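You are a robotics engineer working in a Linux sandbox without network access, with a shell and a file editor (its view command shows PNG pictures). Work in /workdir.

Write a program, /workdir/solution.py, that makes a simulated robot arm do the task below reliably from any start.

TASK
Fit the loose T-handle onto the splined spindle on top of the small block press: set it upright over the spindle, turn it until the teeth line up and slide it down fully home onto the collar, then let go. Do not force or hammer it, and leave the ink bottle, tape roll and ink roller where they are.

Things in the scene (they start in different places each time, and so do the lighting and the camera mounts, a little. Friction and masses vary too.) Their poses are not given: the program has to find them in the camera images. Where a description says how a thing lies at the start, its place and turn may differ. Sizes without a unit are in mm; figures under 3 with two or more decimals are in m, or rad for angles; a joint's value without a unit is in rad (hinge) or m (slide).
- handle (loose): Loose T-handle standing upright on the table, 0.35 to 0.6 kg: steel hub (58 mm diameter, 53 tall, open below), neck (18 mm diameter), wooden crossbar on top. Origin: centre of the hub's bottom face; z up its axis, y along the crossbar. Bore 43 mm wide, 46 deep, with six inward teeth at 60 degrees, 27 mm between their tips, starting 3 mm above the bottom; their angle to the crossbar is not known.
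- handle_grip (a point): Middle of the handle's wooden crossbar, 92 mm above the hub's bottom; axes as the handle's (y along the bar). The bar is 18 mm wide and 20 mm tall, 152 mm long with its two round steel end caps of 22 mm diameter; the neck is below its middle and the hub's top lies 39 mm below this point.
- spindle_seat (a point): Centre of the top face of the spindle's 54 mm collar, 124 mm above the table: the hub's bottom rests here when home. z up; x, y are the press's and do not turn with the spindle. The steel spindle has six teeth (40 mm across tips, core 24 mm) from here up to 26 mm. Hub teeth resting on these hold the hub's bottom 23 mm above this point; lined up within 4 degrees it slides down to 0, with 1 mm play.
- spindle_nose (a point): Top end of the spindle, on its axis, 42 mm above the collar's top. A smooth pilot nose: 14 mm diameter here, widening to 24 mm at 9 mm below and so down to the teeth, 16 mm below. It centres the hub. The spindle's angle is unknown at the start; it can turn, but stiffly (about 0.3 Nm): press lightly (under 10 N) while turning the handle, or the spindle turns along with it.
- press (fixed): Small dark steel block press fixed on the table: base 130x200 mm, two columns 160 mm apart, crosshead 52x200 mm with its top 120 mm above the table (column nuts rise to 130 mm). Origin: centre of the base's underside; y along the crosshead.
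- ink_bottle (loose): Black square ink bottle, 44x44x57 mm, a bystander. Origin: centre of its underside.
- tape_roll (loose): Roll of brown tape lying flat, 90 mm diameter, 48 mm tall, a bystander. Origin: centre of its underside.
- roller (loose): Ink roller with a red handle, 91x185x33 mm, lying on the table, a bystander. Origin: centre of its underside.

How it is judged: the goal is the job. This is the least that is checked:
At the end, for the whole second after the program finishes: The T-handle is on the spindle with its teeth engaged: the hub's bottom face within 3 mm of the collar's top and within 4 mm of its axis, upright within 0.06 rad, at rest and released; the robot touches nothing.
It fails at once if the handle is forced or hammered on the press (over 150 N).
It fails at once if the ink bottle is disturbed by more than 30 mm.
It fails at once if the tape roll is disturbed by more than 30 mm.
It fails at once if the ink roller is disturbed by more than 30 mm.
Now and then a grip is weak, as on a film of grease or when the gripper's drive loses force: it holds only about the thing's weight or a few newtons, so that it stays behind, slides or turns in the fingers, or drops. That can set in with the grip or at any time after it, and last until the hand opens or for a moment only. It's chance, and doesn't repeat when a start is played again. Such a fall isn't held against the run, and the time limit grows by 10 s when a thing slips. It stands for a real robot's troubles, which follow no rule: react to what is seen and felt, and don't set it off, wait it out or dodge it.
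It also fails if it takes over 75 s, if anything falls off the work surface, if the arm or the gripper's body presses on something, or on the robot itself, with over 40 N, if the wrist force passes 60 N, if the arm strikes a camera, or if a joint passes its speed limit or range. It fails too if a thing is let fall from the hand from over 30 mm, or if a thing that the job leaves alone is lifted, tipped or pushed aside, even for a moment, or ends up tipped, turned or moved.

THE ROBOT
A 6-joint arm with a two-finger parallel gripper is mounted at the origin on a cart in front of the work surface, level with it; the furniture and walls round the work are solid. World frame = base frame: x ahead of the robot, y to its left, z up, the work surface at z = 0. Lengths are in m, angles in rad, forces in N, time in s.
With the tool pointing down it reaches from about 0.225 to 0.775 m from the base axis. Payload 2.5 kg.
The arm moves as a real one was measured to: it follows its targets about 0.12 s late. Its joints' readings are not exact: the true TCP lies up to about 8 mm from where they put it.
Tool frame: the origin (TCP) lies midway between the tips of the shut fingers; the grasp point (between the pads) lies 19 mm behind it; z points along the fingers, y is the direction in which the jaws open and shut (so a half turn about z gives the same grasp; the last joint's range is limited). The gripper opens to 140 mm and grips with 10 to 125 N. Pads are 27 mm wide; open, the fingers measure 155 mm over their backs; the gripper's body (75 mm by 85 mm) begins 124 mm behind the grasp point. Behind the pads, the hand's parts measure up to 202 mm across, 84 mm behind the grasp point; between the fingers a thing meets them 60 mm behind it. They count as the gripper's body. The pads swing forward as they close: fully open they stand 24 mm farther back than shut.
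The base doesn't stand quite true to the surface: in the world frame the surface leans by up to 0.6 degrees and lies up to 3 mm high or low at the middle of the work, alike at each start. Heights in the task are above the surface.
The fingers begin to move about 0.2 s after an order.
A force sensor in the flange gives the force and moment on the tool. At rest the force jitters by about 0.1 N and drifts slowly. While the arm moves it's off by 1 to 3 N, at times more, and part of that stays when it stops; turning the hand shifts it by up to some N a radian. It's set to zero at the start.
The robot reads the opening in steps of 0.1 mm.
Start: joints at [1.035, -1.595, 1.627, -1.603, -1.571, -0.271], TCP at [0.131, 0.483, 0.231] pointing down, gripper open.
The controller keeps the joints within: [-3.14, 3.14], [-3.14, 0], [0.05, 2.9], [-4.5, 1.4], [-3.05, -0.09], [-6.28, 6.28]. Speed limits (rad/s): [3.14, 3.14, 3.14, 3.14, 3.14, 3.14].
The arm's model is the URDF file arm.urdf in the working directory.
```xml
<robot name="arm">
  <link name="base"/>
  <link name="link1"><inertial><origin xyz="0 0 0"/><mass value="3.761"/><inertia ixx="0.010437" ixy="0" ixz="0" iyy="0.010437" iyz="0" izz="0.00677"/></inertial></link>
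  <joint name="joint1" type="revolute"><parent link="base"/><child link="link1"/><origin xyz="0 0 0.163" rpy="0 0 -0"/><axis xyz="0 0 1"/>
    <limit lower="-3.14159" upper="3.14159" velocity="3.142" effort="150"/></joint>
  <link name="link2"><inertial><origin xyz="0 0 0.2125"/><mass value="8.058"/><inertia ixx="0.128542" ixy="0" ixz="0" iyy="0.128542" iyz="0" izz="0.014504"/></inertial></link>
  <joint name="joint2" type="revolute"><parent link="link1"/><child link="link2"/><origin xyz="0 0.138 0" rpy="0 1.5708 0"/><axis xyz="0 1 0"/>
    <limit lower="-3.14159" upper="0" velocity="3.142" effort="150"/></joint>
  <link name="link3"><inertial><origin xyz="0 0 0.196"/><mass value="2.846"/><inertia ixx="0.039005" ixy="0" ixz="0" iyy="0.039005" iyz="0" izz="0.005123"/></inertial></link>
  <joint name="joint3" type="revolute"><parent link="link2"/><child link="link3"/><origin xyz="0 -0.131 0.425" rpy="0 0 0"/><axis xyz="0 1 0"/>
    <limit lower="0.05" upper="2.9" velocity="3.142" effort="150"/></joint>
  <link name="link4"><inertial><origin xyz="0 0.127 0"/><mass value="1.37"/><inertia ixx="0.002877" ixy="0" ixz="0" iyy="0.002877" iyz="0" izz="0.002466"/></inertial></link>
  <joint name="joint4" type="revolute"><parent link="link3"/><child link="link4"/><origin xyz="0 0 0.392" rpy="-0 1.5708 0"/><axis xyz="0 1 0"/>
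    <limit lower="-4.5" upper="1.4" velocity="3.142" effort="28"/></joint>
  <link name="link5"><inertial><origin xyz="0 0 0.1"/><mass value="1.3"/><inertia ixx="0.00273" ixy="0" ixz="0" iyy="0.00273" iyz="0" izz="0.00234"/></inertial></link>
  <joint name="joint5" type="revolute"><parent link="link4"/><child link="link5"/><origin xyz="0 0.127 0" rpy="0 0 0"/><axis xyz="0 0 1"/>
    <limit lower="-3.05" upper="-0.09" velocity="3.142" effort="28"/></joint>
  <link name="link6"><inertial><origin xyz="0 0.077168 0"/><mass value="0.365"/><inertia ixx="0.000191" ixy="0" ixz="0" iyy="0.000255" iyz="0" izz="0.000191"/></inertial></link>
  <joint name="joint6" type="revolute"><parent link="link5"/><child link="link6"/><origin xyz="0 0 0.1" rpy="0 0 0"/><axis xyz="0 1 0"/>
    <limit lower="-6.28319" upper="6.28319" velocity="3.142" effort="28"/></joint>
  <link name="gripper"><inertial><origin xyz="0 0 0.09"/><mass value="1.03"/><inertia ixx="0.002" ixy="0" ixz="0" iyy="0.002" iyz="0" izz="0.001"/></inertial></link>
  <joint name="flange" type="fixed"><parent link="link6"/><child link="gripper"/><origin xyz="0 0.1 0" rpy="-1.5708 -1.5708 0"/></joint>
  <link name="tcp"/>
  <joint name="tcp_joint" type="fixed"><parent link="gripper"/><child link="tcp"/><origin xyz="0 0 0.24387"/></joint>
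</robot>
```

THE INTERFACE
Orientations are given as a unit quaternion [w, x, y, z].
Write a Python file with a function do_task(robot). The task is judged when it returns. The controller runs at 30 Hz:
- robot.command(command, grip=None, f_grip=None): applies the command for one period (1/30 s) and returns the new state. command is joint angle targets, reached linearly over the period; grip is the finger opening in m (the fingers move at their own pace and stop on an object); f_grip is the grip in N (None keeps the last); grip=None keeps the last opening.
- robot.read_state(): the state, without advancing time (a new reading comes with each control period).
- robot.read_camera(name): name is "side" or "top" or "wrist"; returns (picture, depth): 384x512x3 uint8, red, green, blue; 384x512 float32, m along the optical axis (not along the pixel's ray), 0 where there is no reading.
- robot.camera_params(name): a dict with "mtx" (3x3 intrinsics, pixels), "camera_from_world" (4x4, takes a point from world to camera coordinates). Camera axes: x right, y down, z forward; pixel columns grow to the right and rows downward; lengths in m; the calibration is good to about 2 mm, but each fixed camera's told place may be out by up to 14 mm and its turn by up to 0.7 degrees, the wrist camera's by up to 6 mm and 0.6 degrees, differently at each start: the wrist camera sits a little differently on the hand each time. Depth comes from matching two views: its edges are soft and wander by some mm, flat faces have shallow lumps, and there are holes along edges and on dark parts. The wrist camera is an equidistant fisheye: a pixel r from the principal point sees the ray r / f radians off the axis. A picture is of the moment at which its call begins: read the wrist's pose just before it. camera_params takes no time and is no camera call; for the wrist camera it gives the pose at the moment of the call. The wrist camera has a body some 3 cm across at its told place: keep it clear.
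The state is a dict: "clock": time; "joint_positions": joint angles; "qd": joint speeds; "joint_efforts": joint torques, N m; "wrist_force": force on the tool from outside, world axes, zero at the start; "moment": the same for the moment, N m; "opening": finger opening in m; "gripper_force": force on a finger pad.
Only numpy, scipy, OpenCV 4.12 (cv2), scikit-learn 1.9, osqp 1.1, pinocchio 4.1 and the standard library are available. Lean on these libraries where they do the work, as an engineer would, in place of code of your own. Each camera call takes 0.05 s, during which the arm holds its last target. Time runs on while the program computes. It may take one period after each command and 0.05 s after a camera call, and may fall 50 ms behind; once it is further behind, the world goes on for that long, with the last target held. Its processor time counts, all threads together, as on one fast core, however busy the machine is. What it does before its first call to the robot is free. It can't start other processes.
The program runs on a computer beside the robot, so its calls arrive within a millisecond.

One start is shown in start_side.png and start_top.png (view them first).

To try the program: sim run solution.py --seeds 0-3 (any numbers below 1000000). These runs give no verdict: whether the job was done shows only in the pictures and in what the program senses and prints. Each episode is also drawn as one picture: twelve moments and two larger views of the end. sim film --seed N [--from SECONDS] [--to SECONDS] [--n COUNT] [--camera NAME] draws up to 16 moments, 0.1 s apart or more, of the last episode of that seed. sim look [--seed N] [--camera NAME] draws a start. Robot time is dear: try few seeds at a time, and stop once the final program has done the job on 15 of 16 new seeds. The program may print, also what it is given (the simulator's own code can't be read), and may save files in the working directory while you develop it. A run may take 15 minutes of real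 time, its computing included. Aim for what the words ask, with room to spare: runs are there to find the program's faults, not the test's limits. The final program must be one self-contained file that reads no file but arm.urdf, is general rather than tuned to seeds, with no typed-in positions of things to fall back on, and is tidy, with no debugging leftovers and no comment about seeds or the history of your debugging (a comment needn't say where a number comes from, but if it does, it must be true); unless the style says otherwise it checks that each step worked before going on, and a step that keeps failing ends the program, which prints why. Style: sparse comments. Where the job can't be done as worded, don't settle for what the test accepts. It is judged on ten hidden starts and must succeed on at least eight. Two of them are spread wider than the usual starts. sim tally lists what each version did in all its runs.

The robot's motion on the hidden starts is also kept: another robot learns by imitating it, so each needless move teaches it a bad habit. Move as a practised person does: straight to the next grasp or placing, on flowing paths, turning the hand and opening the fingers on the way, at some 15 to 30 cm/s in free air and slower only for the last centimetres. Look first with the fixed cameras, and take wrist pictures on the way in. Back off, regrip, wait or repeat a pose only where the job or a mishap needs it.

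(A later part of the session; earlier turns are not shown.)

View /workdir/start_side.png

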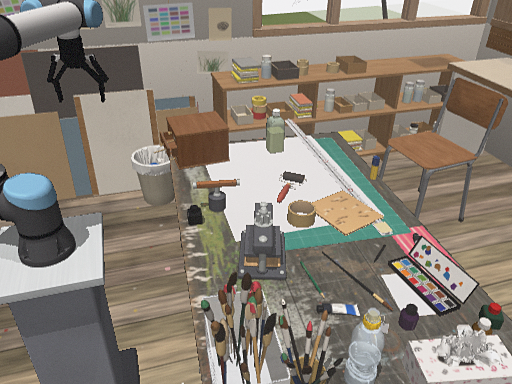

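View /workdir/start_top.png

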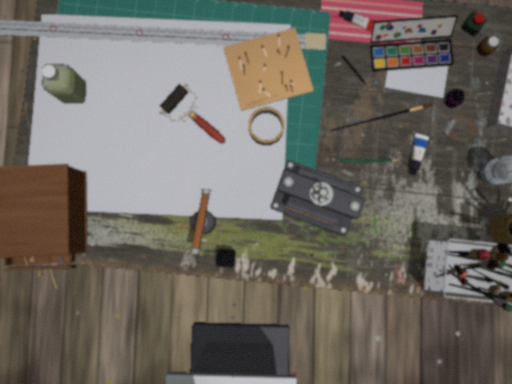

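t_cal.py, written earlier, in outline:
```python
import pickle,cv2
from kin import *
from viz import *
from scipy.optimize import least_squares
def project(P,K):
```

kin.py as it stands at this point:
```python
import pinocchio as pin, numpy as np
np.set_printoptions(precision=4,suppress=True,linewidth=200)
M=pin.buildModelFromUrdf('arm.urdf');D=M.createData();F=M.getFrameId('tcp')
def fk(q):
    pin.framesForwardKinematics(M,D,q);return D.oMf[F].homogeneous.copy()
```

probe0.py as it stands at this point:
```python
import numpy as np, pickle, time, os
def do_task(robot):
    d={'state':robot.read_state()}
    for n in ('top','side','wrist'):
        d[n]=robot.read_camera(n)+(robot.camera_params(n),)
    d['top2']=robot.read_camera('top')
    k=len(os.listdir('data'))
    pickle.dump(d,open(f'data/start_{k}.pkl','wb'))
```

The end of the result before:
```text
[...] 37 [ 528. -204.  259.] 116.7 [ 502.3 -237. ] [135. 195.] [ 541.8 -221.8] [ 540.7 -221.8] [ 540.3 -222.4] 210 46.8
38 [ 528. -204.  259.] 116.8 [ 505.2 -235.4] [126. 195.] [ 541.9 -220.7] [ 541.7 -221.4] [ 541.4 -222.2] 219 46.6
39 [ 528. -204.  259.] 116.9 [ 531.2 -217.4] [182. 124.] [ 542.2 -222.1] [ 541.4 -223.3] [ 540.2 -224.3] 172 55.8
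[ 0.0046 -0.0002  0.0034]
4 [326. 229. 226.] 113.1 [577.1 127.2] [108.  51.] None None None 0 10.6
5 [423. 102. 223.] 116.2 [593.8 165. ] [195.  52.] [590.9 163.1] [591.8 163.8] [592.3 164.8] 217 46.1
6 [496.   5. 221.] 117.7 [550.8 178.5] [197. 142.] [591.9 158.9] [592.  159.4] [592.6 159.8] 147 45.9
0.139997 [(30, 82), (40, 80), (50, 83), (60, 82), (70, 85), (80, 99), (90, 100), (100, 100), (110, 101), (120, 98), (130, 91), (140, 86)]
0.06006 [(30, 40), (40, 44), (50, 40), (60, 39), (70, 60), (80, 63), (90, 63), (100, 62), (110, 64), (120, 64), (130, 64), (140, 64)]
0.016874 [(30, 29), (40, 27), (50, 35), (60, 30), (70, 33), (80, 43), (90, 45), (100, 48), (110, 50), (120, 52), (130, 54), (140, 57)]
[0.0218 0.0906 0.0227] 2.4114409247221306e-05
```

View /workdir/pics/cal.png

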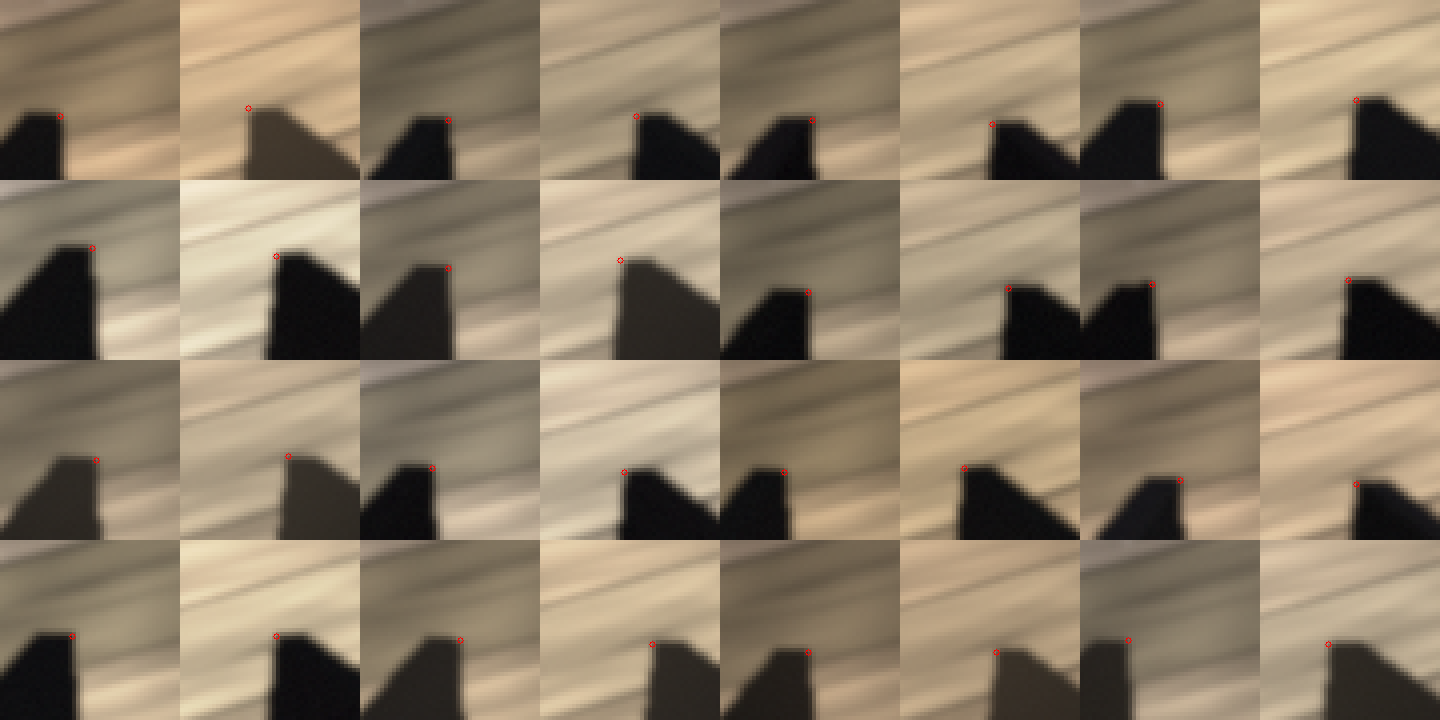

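```bash
cd /workdir; cat > t_in.py <<'E'
from t_cal import *
for k,idx in((0,list(range(15,24))+[30,36,39]),(1,(13,14,15,16,17,18))):
    L=pickle.load(open(f'data/probe_{k}.pkl','rb'))
    _,st,par,im,d=L['pic'][0];o=calib(im,d,par,st)[0]
    for i in idx:
        _,st,par,im,d=L['pic'][i];T=fk(st['joint_positions'])
        P=(cloud(d,par,True)[d>0]-T[:3,3])@T[:3,:3]+o
        P=P[(np.abs(P[:,1])<.005)&(P[:,2]>-.08)&(P[:,2]<.03)&(P[:,0]<.11)]
        out=[]
        for lo in (.018,-.04):
            Q=P[(P[:,0]>lo)&(P[:,0]<.06)];c=np.array([0,np.median(Q[:,2])])
            for tol in(.01,.004,.002):
                m=np.abs(np.polyval(c,Q[:,0])-Q[:,2])<tol;c=np.polyfit(Q[m,0],Q[m,2],1)
            out+= [round(np.degrees(c[0]),2),round(c[1]*1000,1),m.sum()]
        E=P[np.abs(np.polyval(c,P[:,0])-P[:,2])<.004]
        print(k,i,*out,(np.sort(E[:,0])[[8,-8]]*1000).round(1))
E
python3 t_in.py
```

```text
0 15 15.54 11.4 180 1.06 -30.7 609 [-43.4   6.3]
0 16 -0.07 -30.9 952 0.16 -31.1 1589 [-28.6  80.7]
0 17 0.17 -31.0 945 0.29 -31.1 1580 [-26.8  80.7]
0 18 0.02 -30.9 938 0.24 -31.1 1577 [-26.9  81.3]
0 19 0.33 -31.1 950 0.25 -31.1 1592 [-27.7  80.7]
0 20 -0.06 -30.9 945 0.21 -31.1 1580 [-27.7  80.7]
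0 21 -0.13 -30.9 940 0.14 -31.1 1562 [-27.7  80.7]
0 22 0.12 -31.0 943 0.28 -31.1 1565 [-27.6  80.7]
0 23 0.17 -31.1 942 0.14 -31.0 1566 [-28.   80.7]
0 30 0.13 -30.9 947 0.23 -31.0 1567 [-27.5  80.7]
0 36 0.04 -30.9 957 0.15 -31.0 1587 [-27.   80.7]
0 39 0.09 -30.9 954 0.2 -31.0 1595 [-28.1  80.7]
1 13 1.26 -2.8 585 1.12 -2.6 1213 [-67.3  78.5]
1 14 0.98 -31.7 754 1.11 -31.8 1555 [-67.9  79.8]
1 15 1.34 -33.6 759 1.07 -33.4 1575 [-67.7  79.8]
1 16 1.01 -33.5 962 1.23 -33.6 1902 [-46.3  79.8]
1 17 1.24 -14.0 814 1.13 -13.9 1593 [-54.7  79.7]
1 18 0.87 -18.4 834 1.17 -18.6 1664 [-53.4  79.5]
```

```bash
cd /workdir; cat > solution.py <<'E'
"""Fit the loose T-handle onto the splined spindle of the block press."""
from dataclasses import dataclass

import cv2
import numpy as np
import pinocchio as pin
from scipy.ndimage import uniform_filter1d
from scipy.optimize import least_squares

cv2.setNumThreads(1)

DT = 1 / 30
LAG = 0.12
SHOT = 0.05
UP = np.array([0.0, 0.0, 1.0])

BAR_TOP, BAR_HALF = 0.102, 0.076            # from the hub's bottom and axis
CROSSHEAD, SEAT = 0.120, 0.124              # above the table
NOSE, ON_TEETH = 0.042, 0.023               # above the seat
FLANGE = 0.244                              # behind the TCP

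GRASP_DEPTH = 0.035                         # of the fingertips below the bar's top
OPEN, GRIP = 0.05, 60.0
SPEED, ACCEL, TURN_RATE = 0.28, 0.6, 1.2
PRESS_FORCE, SEARCH_RATE = 4.5, 0.45

CELL = 0.005
MAP_ORIGIN, MAP_SHAPE = np.array([0.2, -0.6]), (130, 240)

MODEL = pin.buildModelFromUrdf("arm.urdf")
DATA = MODEL.createData()
TCP = MODEL.getFrameId("tcp")


class Mishap(Exception):
    """A step did not work; the job is taken up again from what the cameras show."""


@dataclass
class Pose:
    p: np.ndarray
    R: np.ndarray


@dataclass
class Bar:
    """Middle of the crossbar's top face, and the bar's heading."""
    top: np.ndarray
    yaw: float


def wrap(angle, period=2 * np.pi):
    return (angle + period / 2) % period - period / 2


def heading(v):
    return np.arctan2(v[1], v[0])


def along(yaw):
    return np.array([np.cos(yaw), np.sin(yaw), 0.0])


def pointing_down(yaw):
    return np.column_stack([along(yaw), along(yaw - np.pi / 2), -UP])


def flat_distance(a, b):
    return np.linalg.norm(a[..., :2] - b[:2], axis=-1)


def forward(q):
    pin.framesForwardKinematics(MODEL, DATA, q)
    return Pose(DATA.oMf[TCP].translation.copy(), DATA.oMf[TCP].rotation.copy())


def inverse(pose, q):
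    for _ in range(20):
        now = forward(q)
        error = np.r_[pose.p - now.p, pin.log3(pose.R @ now.R.T)]
        if np.abs(error).max() < 1e-6:
            return q
        J = pin.computeFrameJacobian(MODEL, DATA, q, TCP, pin.LOCAL_WORLD_ALIGNED)
        q = q + np.clip(np.linalg.solve(J, error), -0.3, 0.3)
    raise Mishap("the pose is out of reach")


def arch(a, b, height, rise=0.0, fall=0.0, reserve=0.0):
    """Path up from a, across at height and down to b; rise and fall are its straight ends."""
    height = max(height, a[2], b[2])
    over_a, over_b = np.r_[a[:2], height], np.r_[b[:2], height]
    up, down = max(height - a[2] - rise, 0), max(height - b[2] - fall, 0)
    span = flat_distance(a, b)
    way = (over_b - over_a) / max(span, 1e-9)
    cut = max(span - reserve, 0.3 * span) / max(up + down, 1e-9)
    u = np.linspace(0, 1, 40)[:, None]
    first = over_a - (1 - u) ** 2 * up * UP + u ** 2 * min(cut, 2) * up * way
    second = over_b - (1 - u) ** 2 * min(cut, 2) * down * way - u ** 2 * down * UP
    return np.vstack([a, first, second, b])


def timed(path, speed, end_speed, least):
    """Points of the path 10 ms apart, at smoothly varying speed."""
    length = np.r_[0, np.cumsum(np.linalg.norm(np.diff(path, axis=0), axis=1) + 1e-9)]
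    s = np.linspace(0, length[-1], 200)
    left = s[-1] - s
    v = np.minimum.reduce([np.full_like(s, speed), np.sqrt(2 * ACCEL * s + 1e-6),
                           np.sqrt(2 * ACCEL * left + end_speed ** 2 + 1e-6), 0.05 + 3 * left])
    t = np.r_[0, np.cumsum(2 * np.diff(s) / (v[1:] + v[:-1]))]
    t *= max(1, least / t[-1])
    ticks = np.arange(-0.1, t[-1] + (0 if end_speed else 0.1) + 0.01, 0.01)
    s = np.interp(ticks, t, s) + end_speed * np.maximum(ticks - t[-1], 0)
    s = uniform_filter1d(s, 21, mode="nearest")
    return np.column_stack([np.interp(s, length, x) for x in path.T])


class Arm:
    def __init__(self, robot):
        self.robot = robot
        self.state = robot.read_state()
        self.q = self.state["joint_positions"].copy()
        self.target = forward(self.q)
        self.goal = self.target
        self.grip, self.grip_force = None, GRIP

    @property
    def clock(self):
        return self.robot.read_state()["clock"]

    @property
    def pose(self):
        return forward(self.state["joint_positions"])

    @property
    def wrench(self):
        return np.r_[self.state["wrist_force"], self.state["moment"]]

    def step(self, target=None):
        target = target or self.target
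        q = inverse(target, self.q)
        if np.abs(q - self.q).max() > 2.8 * DT:
            q = self.q + (q - self.q) * 2.8 * DT / np.abs(q - self.q).max()
            target = forward(q)
        self.q, self.target = q, target
        self.state = self.robot.command(q, grip=self.grip, f_grip=self.grip_force)

    def glide(self, path, R, speed=SPEED, end_speed=0.0, turn_within=0.75):
        """Follow the path while turning to R, yielding once a period.

        The caller may meanwhile take a picture, correct self.goal, or break off.
        """
        R0, planned = self.target.R, Pose(path[-1], R)
        self.goal = planned
        turn = pin.log3(R @ R0.T)
        points = timed(path, speed, end_speed, 1.5 * np.linalg.norm(turn) / TURN_RATE / turn_within)
        times = 0.01 * np.arange(len(points))
        rough, shift = np.zeros(6), np.zeros(6)
        t, last = 0.0, self.clock
        while True:
            t += DT + min(self.clock - last, SHOT) / 2
            wanted = np.r_[self.goal.p - planned.p, pin.log3(self.goal.R @ planned.R.T)]
            rough += 0.3 * (wanted - rough)
            shift += 0.3 * (rough - shift)
            u = min(t / (turn_within * times[-1]), 1)
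            p = np.array([np.interp(t, times, x) for x in points.T])
            self.step(Pose(p + shift[:3], pin.exp3(shift[3:]) @ pin.exp3(turn * u * u * (3 - 2 * u)) @ R0))
            last = self.clock
            if t >= times[-1] and np.abs(wanted - shift)[:3].max() < 3e-4:
                return
            yield

    def move(self, path, R=None, speed=SPEED):
        for _ in self.glide(path, self.target.R if R is None else R, speed):
            pass

    def shift(self, offset, speed=SPEED):
        self.move(np.array([self.target.p, self.target.p + offset]), speed=speed)

    def open(self, width=OPEN):
        self.grip, self.grip_force = width, GRIP
        for _ in range(30):
            if self.state["opening"] > width - 0.015:
                return
            self.step()
        raise Mishap("the fingers do not open")

    def close(self, width):
        self.grip, self.grip_force = 0.0, GRIP
        openings = []
        for _ in range(40):
            self.step()
            openings.append(self.state["opening"])
            if len(openings) > 9 and np.ptp(openings[-3:]) < 5e-4:
                break
        if abs(openings[-1] - width) > 0.006:
            raise Mishap(f"the fingers closed to {openings[-1] * 1000:.0f} mm")

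    @property
    def empty(self):
        return self.state["opening"] < 0.008

    @property
    def weak(self):
        return self.state["gripper_force"] < 0.75 * GRIP


def rays(K, fisheye):
    v, u = np.mgrid[:384, :512].astype(np.float32)
    x, y = (u - K[0, 2]) / K[0, 0], (v - K[1, 2]) / K[1, 1]
    r = np.hypot(x, y) + 1e-9
    scale = np.tan(r) / r if fisheye else 1
    return np.dstack([x * scale, y * scale, np.ones_like(x)]).astype(np.float32)


def raster(points, origin, shape, cell):
    """Greatest height in each cell, -1 where there is no point."""
    ij = np.round((points[:, :2] - origin) / cell).astype(int)
    inside = (ij[:, 0] >= 0) & (ij[:, 1] >= 0) & (ij[:, 0] < shape[0]) & (ij[:, 1] < shape[1])
    heights = np.full(shape[0] * shape[1], -1, np.float32)
    np.maximum.at(heights, (ij[:, 0] * shape[1] + ij[:, 1])[inside], points[inside, 2].astype(np.float32))
    return heights.reshape(shape)


def height_map(robot, name):
    """Heights above the table, as a fixed camera sees them."""
    params = robot.camera_params(name)
    _, depth = robot.read_camera(name)
    T = np.linalg.inv(params["camera_from_world"])
    points = (rays(params["mtx"], False) * depth[..., None])[depth > 0] @ T[:3, :3].T + T[:3, 3]
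    low = points[np.abs(points[:, 2]) < 0.04][::23]
    A = np.c_[low[:, :2], np.ones(len(low))]
    plane = np.array([0, 0, np.median(low[:, 2])])
    for tolerance in (0.02, 0.01, 0.005):
        near = np.abs(A @ plane - low[:, 2]) < tolerance
        plane = np.linalg.lstsq(A[near], low[near, 2], rcond=None)[0]
    points[:, 2] -= points[:, :2] @ plane[:2] + plane[2]
    return raster(points, MAP_ORIGIN, MAP_SHAPE, CELL)


def find_ridge(heights, low, high, half_length, half_width):
    """Place and heading of a free-standing rectangle with its top between low and high, or None."""
    inside = ((heights > low) & (heights < high)).astype(np.float32)
    tall = (heights > low - 0.008).astype(np.float32)
    n = int((half_length + 0.025) / CELL)
    x, y = np.mgrid[-n:n + 1, -n:n + 1] * CELL
    best, found = 0.55, None
    for yaw in np.arange(0, np.pi, np.pi / 18):
        c, s, _ = along(yaw)
        outside = np.maximum(np.abs(c * x + s * y) - half_length, np.abs(c * y - s * x) - half_width)
        core, ring = np.float32(outside < -0.001), np.float32((outside > 0.009) & (outside < 0.021))
        score = cv2.filter2D(inside, -1, core / core.sum()) - cv2.filter2D(tall, -1, ring / ring.sum())
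        if score.max() > best:
            best = score.max()
            found = MAP_ORIGIN + CELL * np.array(np.unravel_index(score.argmax(), score.shape)), yaw
    return found


class WristCamera:
    def __init__(self, arm):
        self.arm = arm
        params = arm.robot.camera_params("wrist")
        tool = arm.pose
        T = np.linalg.inv(params["camera_from_world"])
        self.K = params["mtx"]
        self.mount = Pose(tool.R.T @ (T[:3, 3] - tool.p), tool.R.T @ T[:3, :3])
        self.rays = rays(self.K, True) @ np.float32(self.mount.R.T)
        self.shoot()
        self.calibrate()

    def project(self, in_tool):
        P = (in_tool - self.mount.p) @ self.mount.R
        r = np.hypot(P[..., 0], P[..., 1]) + 1e-9
        return P[..., :2] * (np.arctan2(r, P[..., 2]) / r)[..., None] * self.K[0, 0] + self.K[:2, 2]

    def calibrate(self):
        """Correct the camera's place on the hand from the corners of the fully open fingertips."""
        corners = np.array([[0.0135, side * self.arm.state["opening"] / 2, -0.024] for side in (-1, 1)])
        seen = []
        for (u, v), inward in zip(self.project(corners).round().astype(int), (1, -1)):
            window = np.s_[v - 22:v + 23, u - 22:u + 23]
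            grey = np.float32(self.image[window].max(axis=2))
            finger = (self.depth[window] > 0) & (self.depth[window] < 0.25)
            near = cv2.dilate(np.uint8(finger), np.ones((9, 9))) > 0
            if not finger.any() or near.all():
                return
            level = 0.55 * np.median(grey[finger]) + 0.45 * np.median(grey[~near])
            dark = cv2.resize(np.where(near, grey, 255), None, fx=4, fy=4) < level
            rows, columns = np.nonzero(cv2.morphologyEx(np.uint8(dark), cv2.MORPH_OPEN, np.ones((13, 13))))
            if not len(rows):
                return
            edge = inward * (inward * columns[rows < rows.min() + 28]).max()
            seen.append([u - 22.5 + (edge + 0.5 + inward / 2) / 4, v - 22.5 + rows.min() / 4])
        fit = least_squares(lambda d: (self.project(corners - d) - seen).ravel(), np.zeros(3))
        if np.abs(fit.x).max() < 0.012 and np.abs(fit.fun).max() < 2.5:
            self.mount.p = self.mount.p + fit.x

    def shoot(self):
        state = self.arm.robot.read_state()
        self.time, self.tool = state["clock"], forward(state["joint_positions"])
        self.image, self.depth = self.arm.robot.read_camera("wrist")
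        self.in_tool = (self.rays * self.depth[..., None])[self.depth > 0] + np.float32(self.mount.p)

    def rested(self, seconds):
        return self.arm.clock - self.time > seconds

    def points_near(self, centre, radius):
        points = self.in_tool @ np.float32(self.tool.R.T) + np.float32(self.tool.p)
        return points[(points[:, 0] - centre[0]) ** 2 + (points[:, 1] - centre[1]) ** 2 < radius ** 2]

    def sees(self, points):
        """Whether the points are now in the picture and clear of the hand and what it holds."""
        tool = self.arm.pose
        in_tool = (points - tool.p) @ tool.R
        pixels = self.project(in_tool).round().astype(int)
        if (pixels < 6).any() or (pixels > (505, 377)).any():
            return False
        hand = cv2.dilate(np.uint8((self.depth > 0) & (self.depth < 0.2)), np.ones((9, 9)))
        return not hand[pixels[:, 1], pixels[:, 0]].any()

    def find_bar(self, near, radius=0.13, band=0.016):
        """The crossbar of the standing handle, looked for about the point near, or None."""
        points = self.points_near(near, radius)
        points = points[np.abs(points[:, 2] - near[2]) < band]
        cell, origin = 0.0025, near[:2] - radius
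        size = int(2 * radius / cell) + 2
        mask = np.uint8(raster(points, origin, (size, size), cell) > 0)
        mask = cv2.morphologyEx(mask, cv2.MORPH_CLOSE, np.ones((2, 2)))
        mask = cv2.morphologyEx(mask, cv2.MORPH_OPEN, np.ones((5, 5)))
        count, labels = cv2.connectedComponents(mask)
        for label in range(1, count):
            cells = np.argwhere(labels == label) * cell + origin
            centre, sides, angle = cv2.minAreaRect(np.float32(cells))
            if not (0.13 < max(sides) < 0.17 and min(sides) < 0.032):
                continue
            yaw = np.radians(angle) + (sides[1] > sides[0]) * np.pi / 2
            local = np.abs((points - [*centre, 0]) @ pointing_down(yaw))
            top = points[(local[:, 0] < BAR_HALF + 0.01) & (local[:, 1] < 0.016)]
            top = top[np.abs(top[:, 2] - np.median(top[:, 2])) < 0.005]
            middle = top.mean(axis=0, dtype=float)
            yaw = heading(np.linalg.eigh(np.cov(top[:, :2].T))[1][:, 1])
            ends = np.percentile((top - middle) @ along(yaw), [0.5, 99.5])
            if abs(np.ptp(ends) - 2 * BAR_HALF) < 0.008:
                return Bar(middle + ends.mean() * along(yaw), yaw)
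        return None

    def find_seat(self, near):
        """Centre of the collar's top, from the crosshead's height and the spindle's nose, or None."""
        points = self.points_near(near, 0.08)
        level = points[np.abs(points[:, 2] - near[2]) < 0.016, 2]
        if len(level) < 300:
            return None
        seat = np.median(level) + SEAT - CROSSHEAD
        nose = points[np.abs(points[:, 2] - seat - NOSE + 0.004) < 0.007]
        if len(nose) < 40:
            return None
        centre = np.median(nose, axis=0)
        for _ in range(3):
            close = nose[flat_distance(nose, centre) < 0.016]
            if len(close) < 40:
                return None
            centre = close.mean(axis=0, dtype=float)
        spread = np.sqrt(np.linalg.eigvalsh(np.cov(close[:, :2].T)))
        return np.r_[centre[:2], seat] if 0.0035 < spread[0] and spread[1] < 0.008 else None

    def held_handle(self):
        """Hub's bottom in the tool frame and the handle's pitch between the pads, or None."""
        x, y, z = self.in_tool.T
        strip = self.in_tool[(np.abs(y) < 0.005) & (z > -0.08) & (z < 0.03) & (x > -0.03) & (x < 0.11)]
        front = strip[(strip[:, 0] > 0.018) & (strip[:, 0] < 0.05)]
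        if len(front) < 200:
            return None
        line = np.polyfit(front[:, 0], front[:, 2], 1)
        for tolerance in (0.005, 0.002):
            on = strip[(np.abs(np.polyval(line, strip[:, 0]) - strip[:, 2]) < tolerance) & (strip[:, 0] < 0.055)]
            if len(on) < 200:
                return None
            line = np.polyfit(on[:, 0], on[:, 2], 1)
        pitch = np.arctan(line[0])
        end = np.sort(strip[np.abs(np.polyval(line, strip[:, 0]) - strip[:, 2]) < 0.004, 0])[-8]
        c, s = np.cos(pitch), np.sin(pitch)
        tip = np.array([end, 0, np.polyval(line, end)])
        return tip - BAR_HALF * np.array([c, 0, s]) + BAR_TOP * np.array([-s, 0, c]), pitch


class Job:
    def __init__(self, robot):
        self.robot = robot
        self.arm = Arm(robot)
        self.camera = WristCamera(self.arm)
        self.heights = height_map(robot, "top")
        press = find_ridge(self.heights, CROSSHEAD - 0.015, SEAT + NOSE + 0.01, 0.1, 0.026)
        bar = find_ridge(self.heights, BAR_TOP - 0.022, BAR_TOP + 0.013, BAR_HALF, 0.009)
        if press is None or bar is None:
            raise Mishap(f"the {'handle' if press else 'press'} is not to be seen")
        self.seat = np.r_[press[0], SEAT]
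        self.seat_views = []
        self.bar = Bar(np.r_[bar[0], BAR_TOP], bar[1])
        self.hub, self.pitch, self.standing_pitch = None, 0.0, 0.0

    def clearance(self, a, b, radius):
        """Height of the tallest thing within radius of the way from a to b."""
        mask = np.zeros(MAP_SHAPE, np.uint8)
        ends = [tuple(np.int32((p[:2] - MAP_ORIGIN) / CELL)[::-1].tolist()) for p in (a, b)]
        cv2.line(mask, *ends, 1, int(2 * radius / CELL))
        return cv2.medianBlur(self.heights, 3)[mask > 0].max(initial=0)

    def on_spindle(self):
        return flat_distance(self.bar.top, self.seat) < 0.02 and self.bar.top[2] > self.seat[2] + 0.09

    def carry_yaw(self, yaw):
        """The heading nearest to yaw at which the wrist camera sees the spindle come closer."""
        way = heading(self.seat - self.bar.top)
        return way + np.clip(wrap(yaw - way), -1.4, 1.4)

    def grasp_yaw(self):
        start = heading(self.arm.target.R[:, 0])
        swing = wrap(heading(self.bar.top) - heading(self.arm.target.p))

        def turning(yaw):
            turn = wrap(yaw - start)
            later = 0 if self.on_spindle() else abs(wrap(self.carry_yaw(yaw) - yaw))
            return abs(turn) + abs(turn - swing) + 2 * later

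        return min(self.bar.yaw, self.bar.yaw + np.pi, key=turning)

    def pick(self):
        arm, camera = self.arm, self.camera
        yaw = self.grasp_yaw()
        start, grasp = arm.target.p, self.bar.top - GRASP_DEPTH * UP
        far = flat_distance(start, grasp) > 0.02 or abs(wrap(yaw - heading(arm.target.R[:, 0]))) > 0.3
        height = max(self.clearance(start, grasp, 0.07), self.bar.top[2]) + 0.045 if far else 0
        arm.grip = OPEN
        seen = not far
        path = arch(start, grasp, height, GRASP_DEPTH, GRASP_DEPTH + 0.02)
        for _ in arm.glide(path, pointing_down(yaw), turn_within=0.7):
            above = arm.pose.p[2] - self.bar.top[2]
            ends = self.bar.top + np.outer([-1, 0, 1], along(self.bar.yaw)) * BAR_HALF
            if above > 0.02 and flat_distance(arm.pose.p, grasp) < 0.1 and camera.rested(0.3) and camera.sees(ends):
                camera.shoot()
                bar = camera.find_bar(self.bar.top)
                if bar:
                    self.bar, seen = bar, True
                    yaw += wrap(bar.yaw - yaw, np.pi)
                    arm.goal = Pose(bar.top - GRASP_DEPTH * UP, pointing_down(yaw))
            if not seen and arm.target.p[2] < self.bar.top[2] + 0.015 and flat_distance(arm.target.p, grasp) < 0.02:
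                raise Mishap("the handle is not where it was expected")
        arm.close(0.017)
        camera.shoot()
        held = camera.held_handle()
        if held is None:
            raise Mishap("the crossbar is not between the pads")
        self.hub, self.pitch = held
        self.standing_pitch = self.pitch

    def track_hold(self):
        """Update the handle's place in the hand from the last picture; returns how far it moved."""
        held = self.camera.held_handle()
        if held is None:
            raise Mishap("the handle has slipped out")
        moved = np.linalg.norm(held[0] - self.hub)
        self.hub, self.pitch = held
        return moved

    def placing(self, height, yaw):
        """Tool pose that holds the hub upright at this height over the seat."""
        R = pointing_down(yaw) @ pin.exp3(np.array([0, self.pitch - self.standing_pitch, 0]))
        return Pose(self.seat + height * UP - R @ self.hub, R)

    def note_seat(self):
        seat = self.camera.find_seat(self.seat)
        if seat is not None:
            self.seat_views.append((seat, flat_distance(self.camera.tool.p, seat) ** -2))
            seats, weights = zip(*self.seat_views)
            self.seat = np.average(seats, axis=0, weights=weights)

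    def carry(self):
        arm, camera = self.arm, self.camera
        yaw = self.carry_yaw(heading(arm.target.R[:, 0]))
        hover = NOSE + 0.01
        start, goal = arm.target.p, self.placing(hover, yaw)
        path = arch(start, goal.p, goal.p[2] + 0.015, rise=0.04, reserve=0.08)
        for _ in arm.glide(path, goal.R, end_speed=0.025, turn_within=0.6):
            if arm.empty:
                raise Mishap("the handle has slipped out")
            distance = flat_distance(arm.pose.p, self.seat)
            spindle = self.seat + NOSE * UP + 0.02 * np.array([[1, 0, 0], [-1, 0, 0], [0, 1, 0], [0, -1, 0]])
            if 0.06 < distance < 0.2 and camera.rested(0.2) and camera.sees(spindle):
                camera.shoot()
                self.note_seat()
                self.track_hold()
                arm.goal = self.placing(hover, yaw)
        if not self.seat_views:
            raise Mishap("the spindle was not seen")

    def fit(self):
        """Lower the hub over the nose, turn it on the teeth under light pressure, and slide it home."""
        arm = self.arm
        tare, readings = arm.wrench, []
        sink, rate, turned, pressed, touching = 0.025, 0.0, 0.0, 0, False
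        wrench = np.zeros(6)
        for tick in range(int(12 / DT)):
            tool = arm.pose
            hub = tool.p + tool.R @ self.hub
            gap = hub[2] - self.seat[2]
            if tick < 9:
                readings.append(arm.wrench)
                tare = np.mean(readings[-6:], axis=0)
            wrench += 0.6 * (arm.wrench - tare - wrench)
            push, torque = wrench[2], wrench[5]
            side = np.array([-wrench[4], wrench[3], 0]) / (FLANGE + self.hub[2])
            load = np.linalg.norm(side)
            drift = side * max(1 - 0.6 / (load + 1e-9), 0) * 0.0008

            stop = 0.0 if gap < ON_TEETH - 0.002 else ON_TEETH
            free = np.clip(2.5 * (gap - stop - 0.002), 0.005, 0.025) * max(1 - load / 8, 0.1)
            back = 0.0
            if push > 2.0 and not touching:
                touching, back, sink = True, 0.7 * sink * LAG, 0.0
            elif push < 1.2:
                touching = False
            wanted = PRESS_FORCE if stop else 8.0
            sink = np.clip(0.0005 * (wanted - push), -0.01, free) if touching else min(free, sink + 0.1 * DT)

            searching = touching and stop and gap < ON_TEETH + 0.006
            wanted_rate = (SEARCH_RATE if searching else 0.0) + 2.0 * (torque - np.clip(torque, -0.08, 0.08))
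            rate = min(wanted_rate, rate + 2.5 * DT)
            turned += rate * DT
            arm.log(gap=gap, push=push, side=side, torque=torque, turned=turned, sink=sink, touching=touching, hub=hub)

            pressed = pressed + 1 if gap < 0.004 and push > 6 else 0
            if pressed > 4:
                return
            if turned > 2.3:
                break
            R = pin.exp3(rate * DT * UP) @ arm.target.R
            p = arm.target.p + (arm.target.R - R) @ self.hub + drift * DT + (back - sink * DT) * UP
            arm.step(Pose(p, R))
        raise Mishap("the teeth did not engage")

    def let_go(self):
        self.arm.open()
        self.arm.shift(0.08 * UP)
        self.camera.shoot()
        bar = self.camera.find_bar(self.seat + (BAR_TOP + 0.01) * UP)
        print("final", bar and (bar.top - self.seat - BAR_TOP * UP) * 1000)

    def run(self):
        self.pick()
        self.carry()
        self.fit()
        self.let_go()


def do_task(robot):
    try:
        Job(robot).run()
    except Mishap as why:
        print(f"Giving up: {why}.")
E
cat > harness.py <<'E'

# ---- development harness ----
import pickle, os, time, traceback
np.set_printoptions(precision=4, suppress=True, linewidth=200)
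LOG = {'st': [], 'pic': [], 'fit': [], 'ev': []}
class Rec:
    def __init__(s, r): s.r = r
    def read_state(s): return s.r.read_state()
    def camera_params(s, n): return s.r.camera_params(n)
    def command(s, q, grip=None, f_grip=None):
        if 'FAULT' in globals(): grip, f_grip = FAULT(s, grip, f_grip)
        st = s.r.command(q, grip=grip, f_grip=f_grip); LOG['st'].append((q.copy(), st, grip, f_grip)); return st
    def read_camera(s, n):
        st = s.r.read_state(); par = s.r.camera_params(n); im, d = s.r.read_camera(n)
        LOG['pic'].append((n, st, par, im, d)); return im, d
Arm.log = lambda s, **k: LOG['fit'].append(dict(k, t=s.state['clock']))
REC = None
def _trace(cls, name, show):
    f = getattr(cls, name)
    def g(self, *a, **k):
        t = REC.read_state()['clock']
        try: r = f(self, *a, **k)
        except Mishap as e:
            LOG['ev'].append((t, name, 'MISHAP ' + str(e))); raise
        LOG['ev'].append((t, name, repr(r) if show else 'until %.2f' % REC.read_state()['clock'])); return r
    setattr(cls, name, g)
for n in dir(WristCamera):
    if n.startswith(('find', 'held')): _trace(WristCamera, n, True)
for n in ('pick', 'carry', 'fit', 'let_go', 'search', 'stand_up', 'put_down', 'regrip'):
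    if hasattr(Job, n): _trace(Job, n, False)
_do = do_task
def do_task(robot):
    global REC
    REC = Rec(robot)
    try: _do(REC)
    except Exception: traceback.print_exc(); print(traceback.format_exc())
    name = 'data/run_%d.pkl' % (time.time_ns() // 1000 % 10**10)
    print(name, 'end %.1f' % robot.read_state()['clock'], '|', ' '.join('%s@%.1f' % (n, t) for t, n, r in LOG['ev'] if not n.startswith(('find', 'held'))))
    pickle.dump(LOG, open(name, 'wb'))
E
cat > dev.sh <<'E'
#!/bin/bash
cat solution.py harness.py $2 > dev.py; sim run dev.py --seeds $1
E
chmod +x dev.sh
cat > show.py <<'E'
import pickle,sys
from kin import *
L=pickle.load(open(f'data/run_{sys.argv[1]}.pkl','rb'))
for e in sorted(L['ev'],key=lambda e:e[0]): print('%.2f'%e[0],*e[1:])
n=int(sys.argv[2]) if len(sys.argv)>2 else 0
if n:
  for f in L['fit'][::n]:
    print('%.2f gap %.2f push %.1f side %s tq %.2f turned %.1f sink %.1f %d'%(f['t'],f['gap']*1e3,f['push'],f['side'][:2].round(1),f['torque'],np.degrees(f['turned']),f['sink']*1e3,f['touching']),(f['hub'][:2]*1e3).round(2))
E
cat > t_off.py <<'E'
import pickle,time,numpy as np
import solution as S
np.set_printoptions(precision=4,suppress=True,linewidth=200)
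class R:
    def __init__(s,d): s.d=d
    def read_state(s): return s.d['state']
    def camera_params(s,n): return s.d[n][2]
    def read_camera(s,n): return s.d[n][:2]
O=[]
for k in range(16):
    d=pickle.load(open(f'data/start_{k}.pkl','rb'));t=time.process_time();j=S.Job(R(d))
    O.append(j.camera.mount.p-[0.0699,-0.0207,-0.2246]);print(k,O[-1]*1000,j.seat,j.bar,round(j.grasp_yaw(),2),round(time.process_time()-t,2))
print(np.mean(O,0),np.std(O,0))
E
python3 t_off.py
```

```text
0 [3.5786 4.8035 2.0084] [ 0.53  -0.21   0.124] Bar(top=array([0.45 , 0.245, 0.102]), yaw=np.float64(0.17453292519943295)) 0.17 0.58
1 [ 4.4085 -0.4578  3.4205] [0.605 0.165 0.124] Bar(top=array([ 0.535, -0.045,  0.102]), yaw=np.float64(1.9198621771937625)) 1.92 0.59
2 [ 5.7872 -0.3694  1.0137] [0.545 0.18  0.124] Bar(top=array([ 0.46 , -0.275,  0.102]), yaw=np.float64(2.0943951023931953)) 2.09 0.59
3 [1.1879 0.7014 3.8297] [0.53  0.095 0.124] Bar(top=array([ 0.46 , -0.18 ,  0.102]), yaw=np.float64(0.8726646259971648)) 0.87 0.59
4 [-3.2001 -0.5324 -0.7027] [0.48  0.085 0.124] Bar(top=array([ 0.55 , -0.2  ,  0.102]), yaw=np.float64(0.17453292519943295)) 0.17 0.56
5 [-0.0371  0.9772 -3.2626] [ 0.52  -0.255  0.124] Bar(top=array([0.53 , 0.235, 0.102]), yaw=np.float64(0.3490658503988659)) 0.35 0.54
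6 [ 2.0084 -1.0592  6.1675] [ 0.53  -0.255  0.124] Bar(top=array([0.49 , 0.12 , 0.102]), yaw=np.float64(0.8726646259971648)) 0.87 0.55
7 [1.6791 2.1118 3.4183] [ 0.54  -0.175  0.124] Bar(top=array([0.545, 0.29 , 0.102]), yaw=np.float64(2.96705972839036)) 6.11 0.55
8 [ 0.774  -1.9417  3.3325] [ 0.555 -0.1    0.124] Bar(top=array([0.52 , 0.25 , 0.102]), yaw=np.float64(1.9198621771937625)) 5.06 0.55
9 [2.7987 2.468  3.0446] [0.54  0.115 0.124] Bar(top=array([ 0.525, -0.26 ,  0.102]), yaw=np.float64(1.3962634015954636)) 1.4 0.55
10 [ 4.1481  4.9029 -1.2231] [ 0.48  -0.155  0.124] Bar(top=array([0.54 , 0.19 , 0.102]), yaw=np.float64(1.9198621771937625)) 5.06 0.54
11 [ 6.0866 -1.4349  0.0579] [0.49  0.065 0.124] Bar(top=array([ 0.535, -0.23 ,  0.102]), yaw=np.float64(2.792526803190927)) 5.93 0.55
12 [-0.2786  1.5209  5.3526] [ 0.47  -0.155  0.124] Bar(top=array([0.575, 0.3  , 0.102]), yaw=np.float64(0.5235987755982988)) 0.52 0.55
13 [ 1.0877 -2.8335  4.1953] [0.67  0.075 0.124] Bar(top=array([ 0.5  , -0.14 ,  0.102]), yaw=np.float64(2.0943951023931953)) 2.09 0.57
14 [ 3.2839 -0.1928  2.7508] [ 0.465 -0.3    0.124] Bar(top=array([0.445, 0.065, 0.102]), yaw=np.float64(0.8726646259971648)) 0.87 0.57
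15 [1.0212 6.4663 4.94  ] [0.595 0.085 0.124] Bar(top=array([ 0.615, -0.27 ,  0.102]), yaw=np.float64(1.9198621771937625)) 1.92 0.55
[0.0021 0.0009 0.0024] [0.0023 0.0026 0.0025]
```

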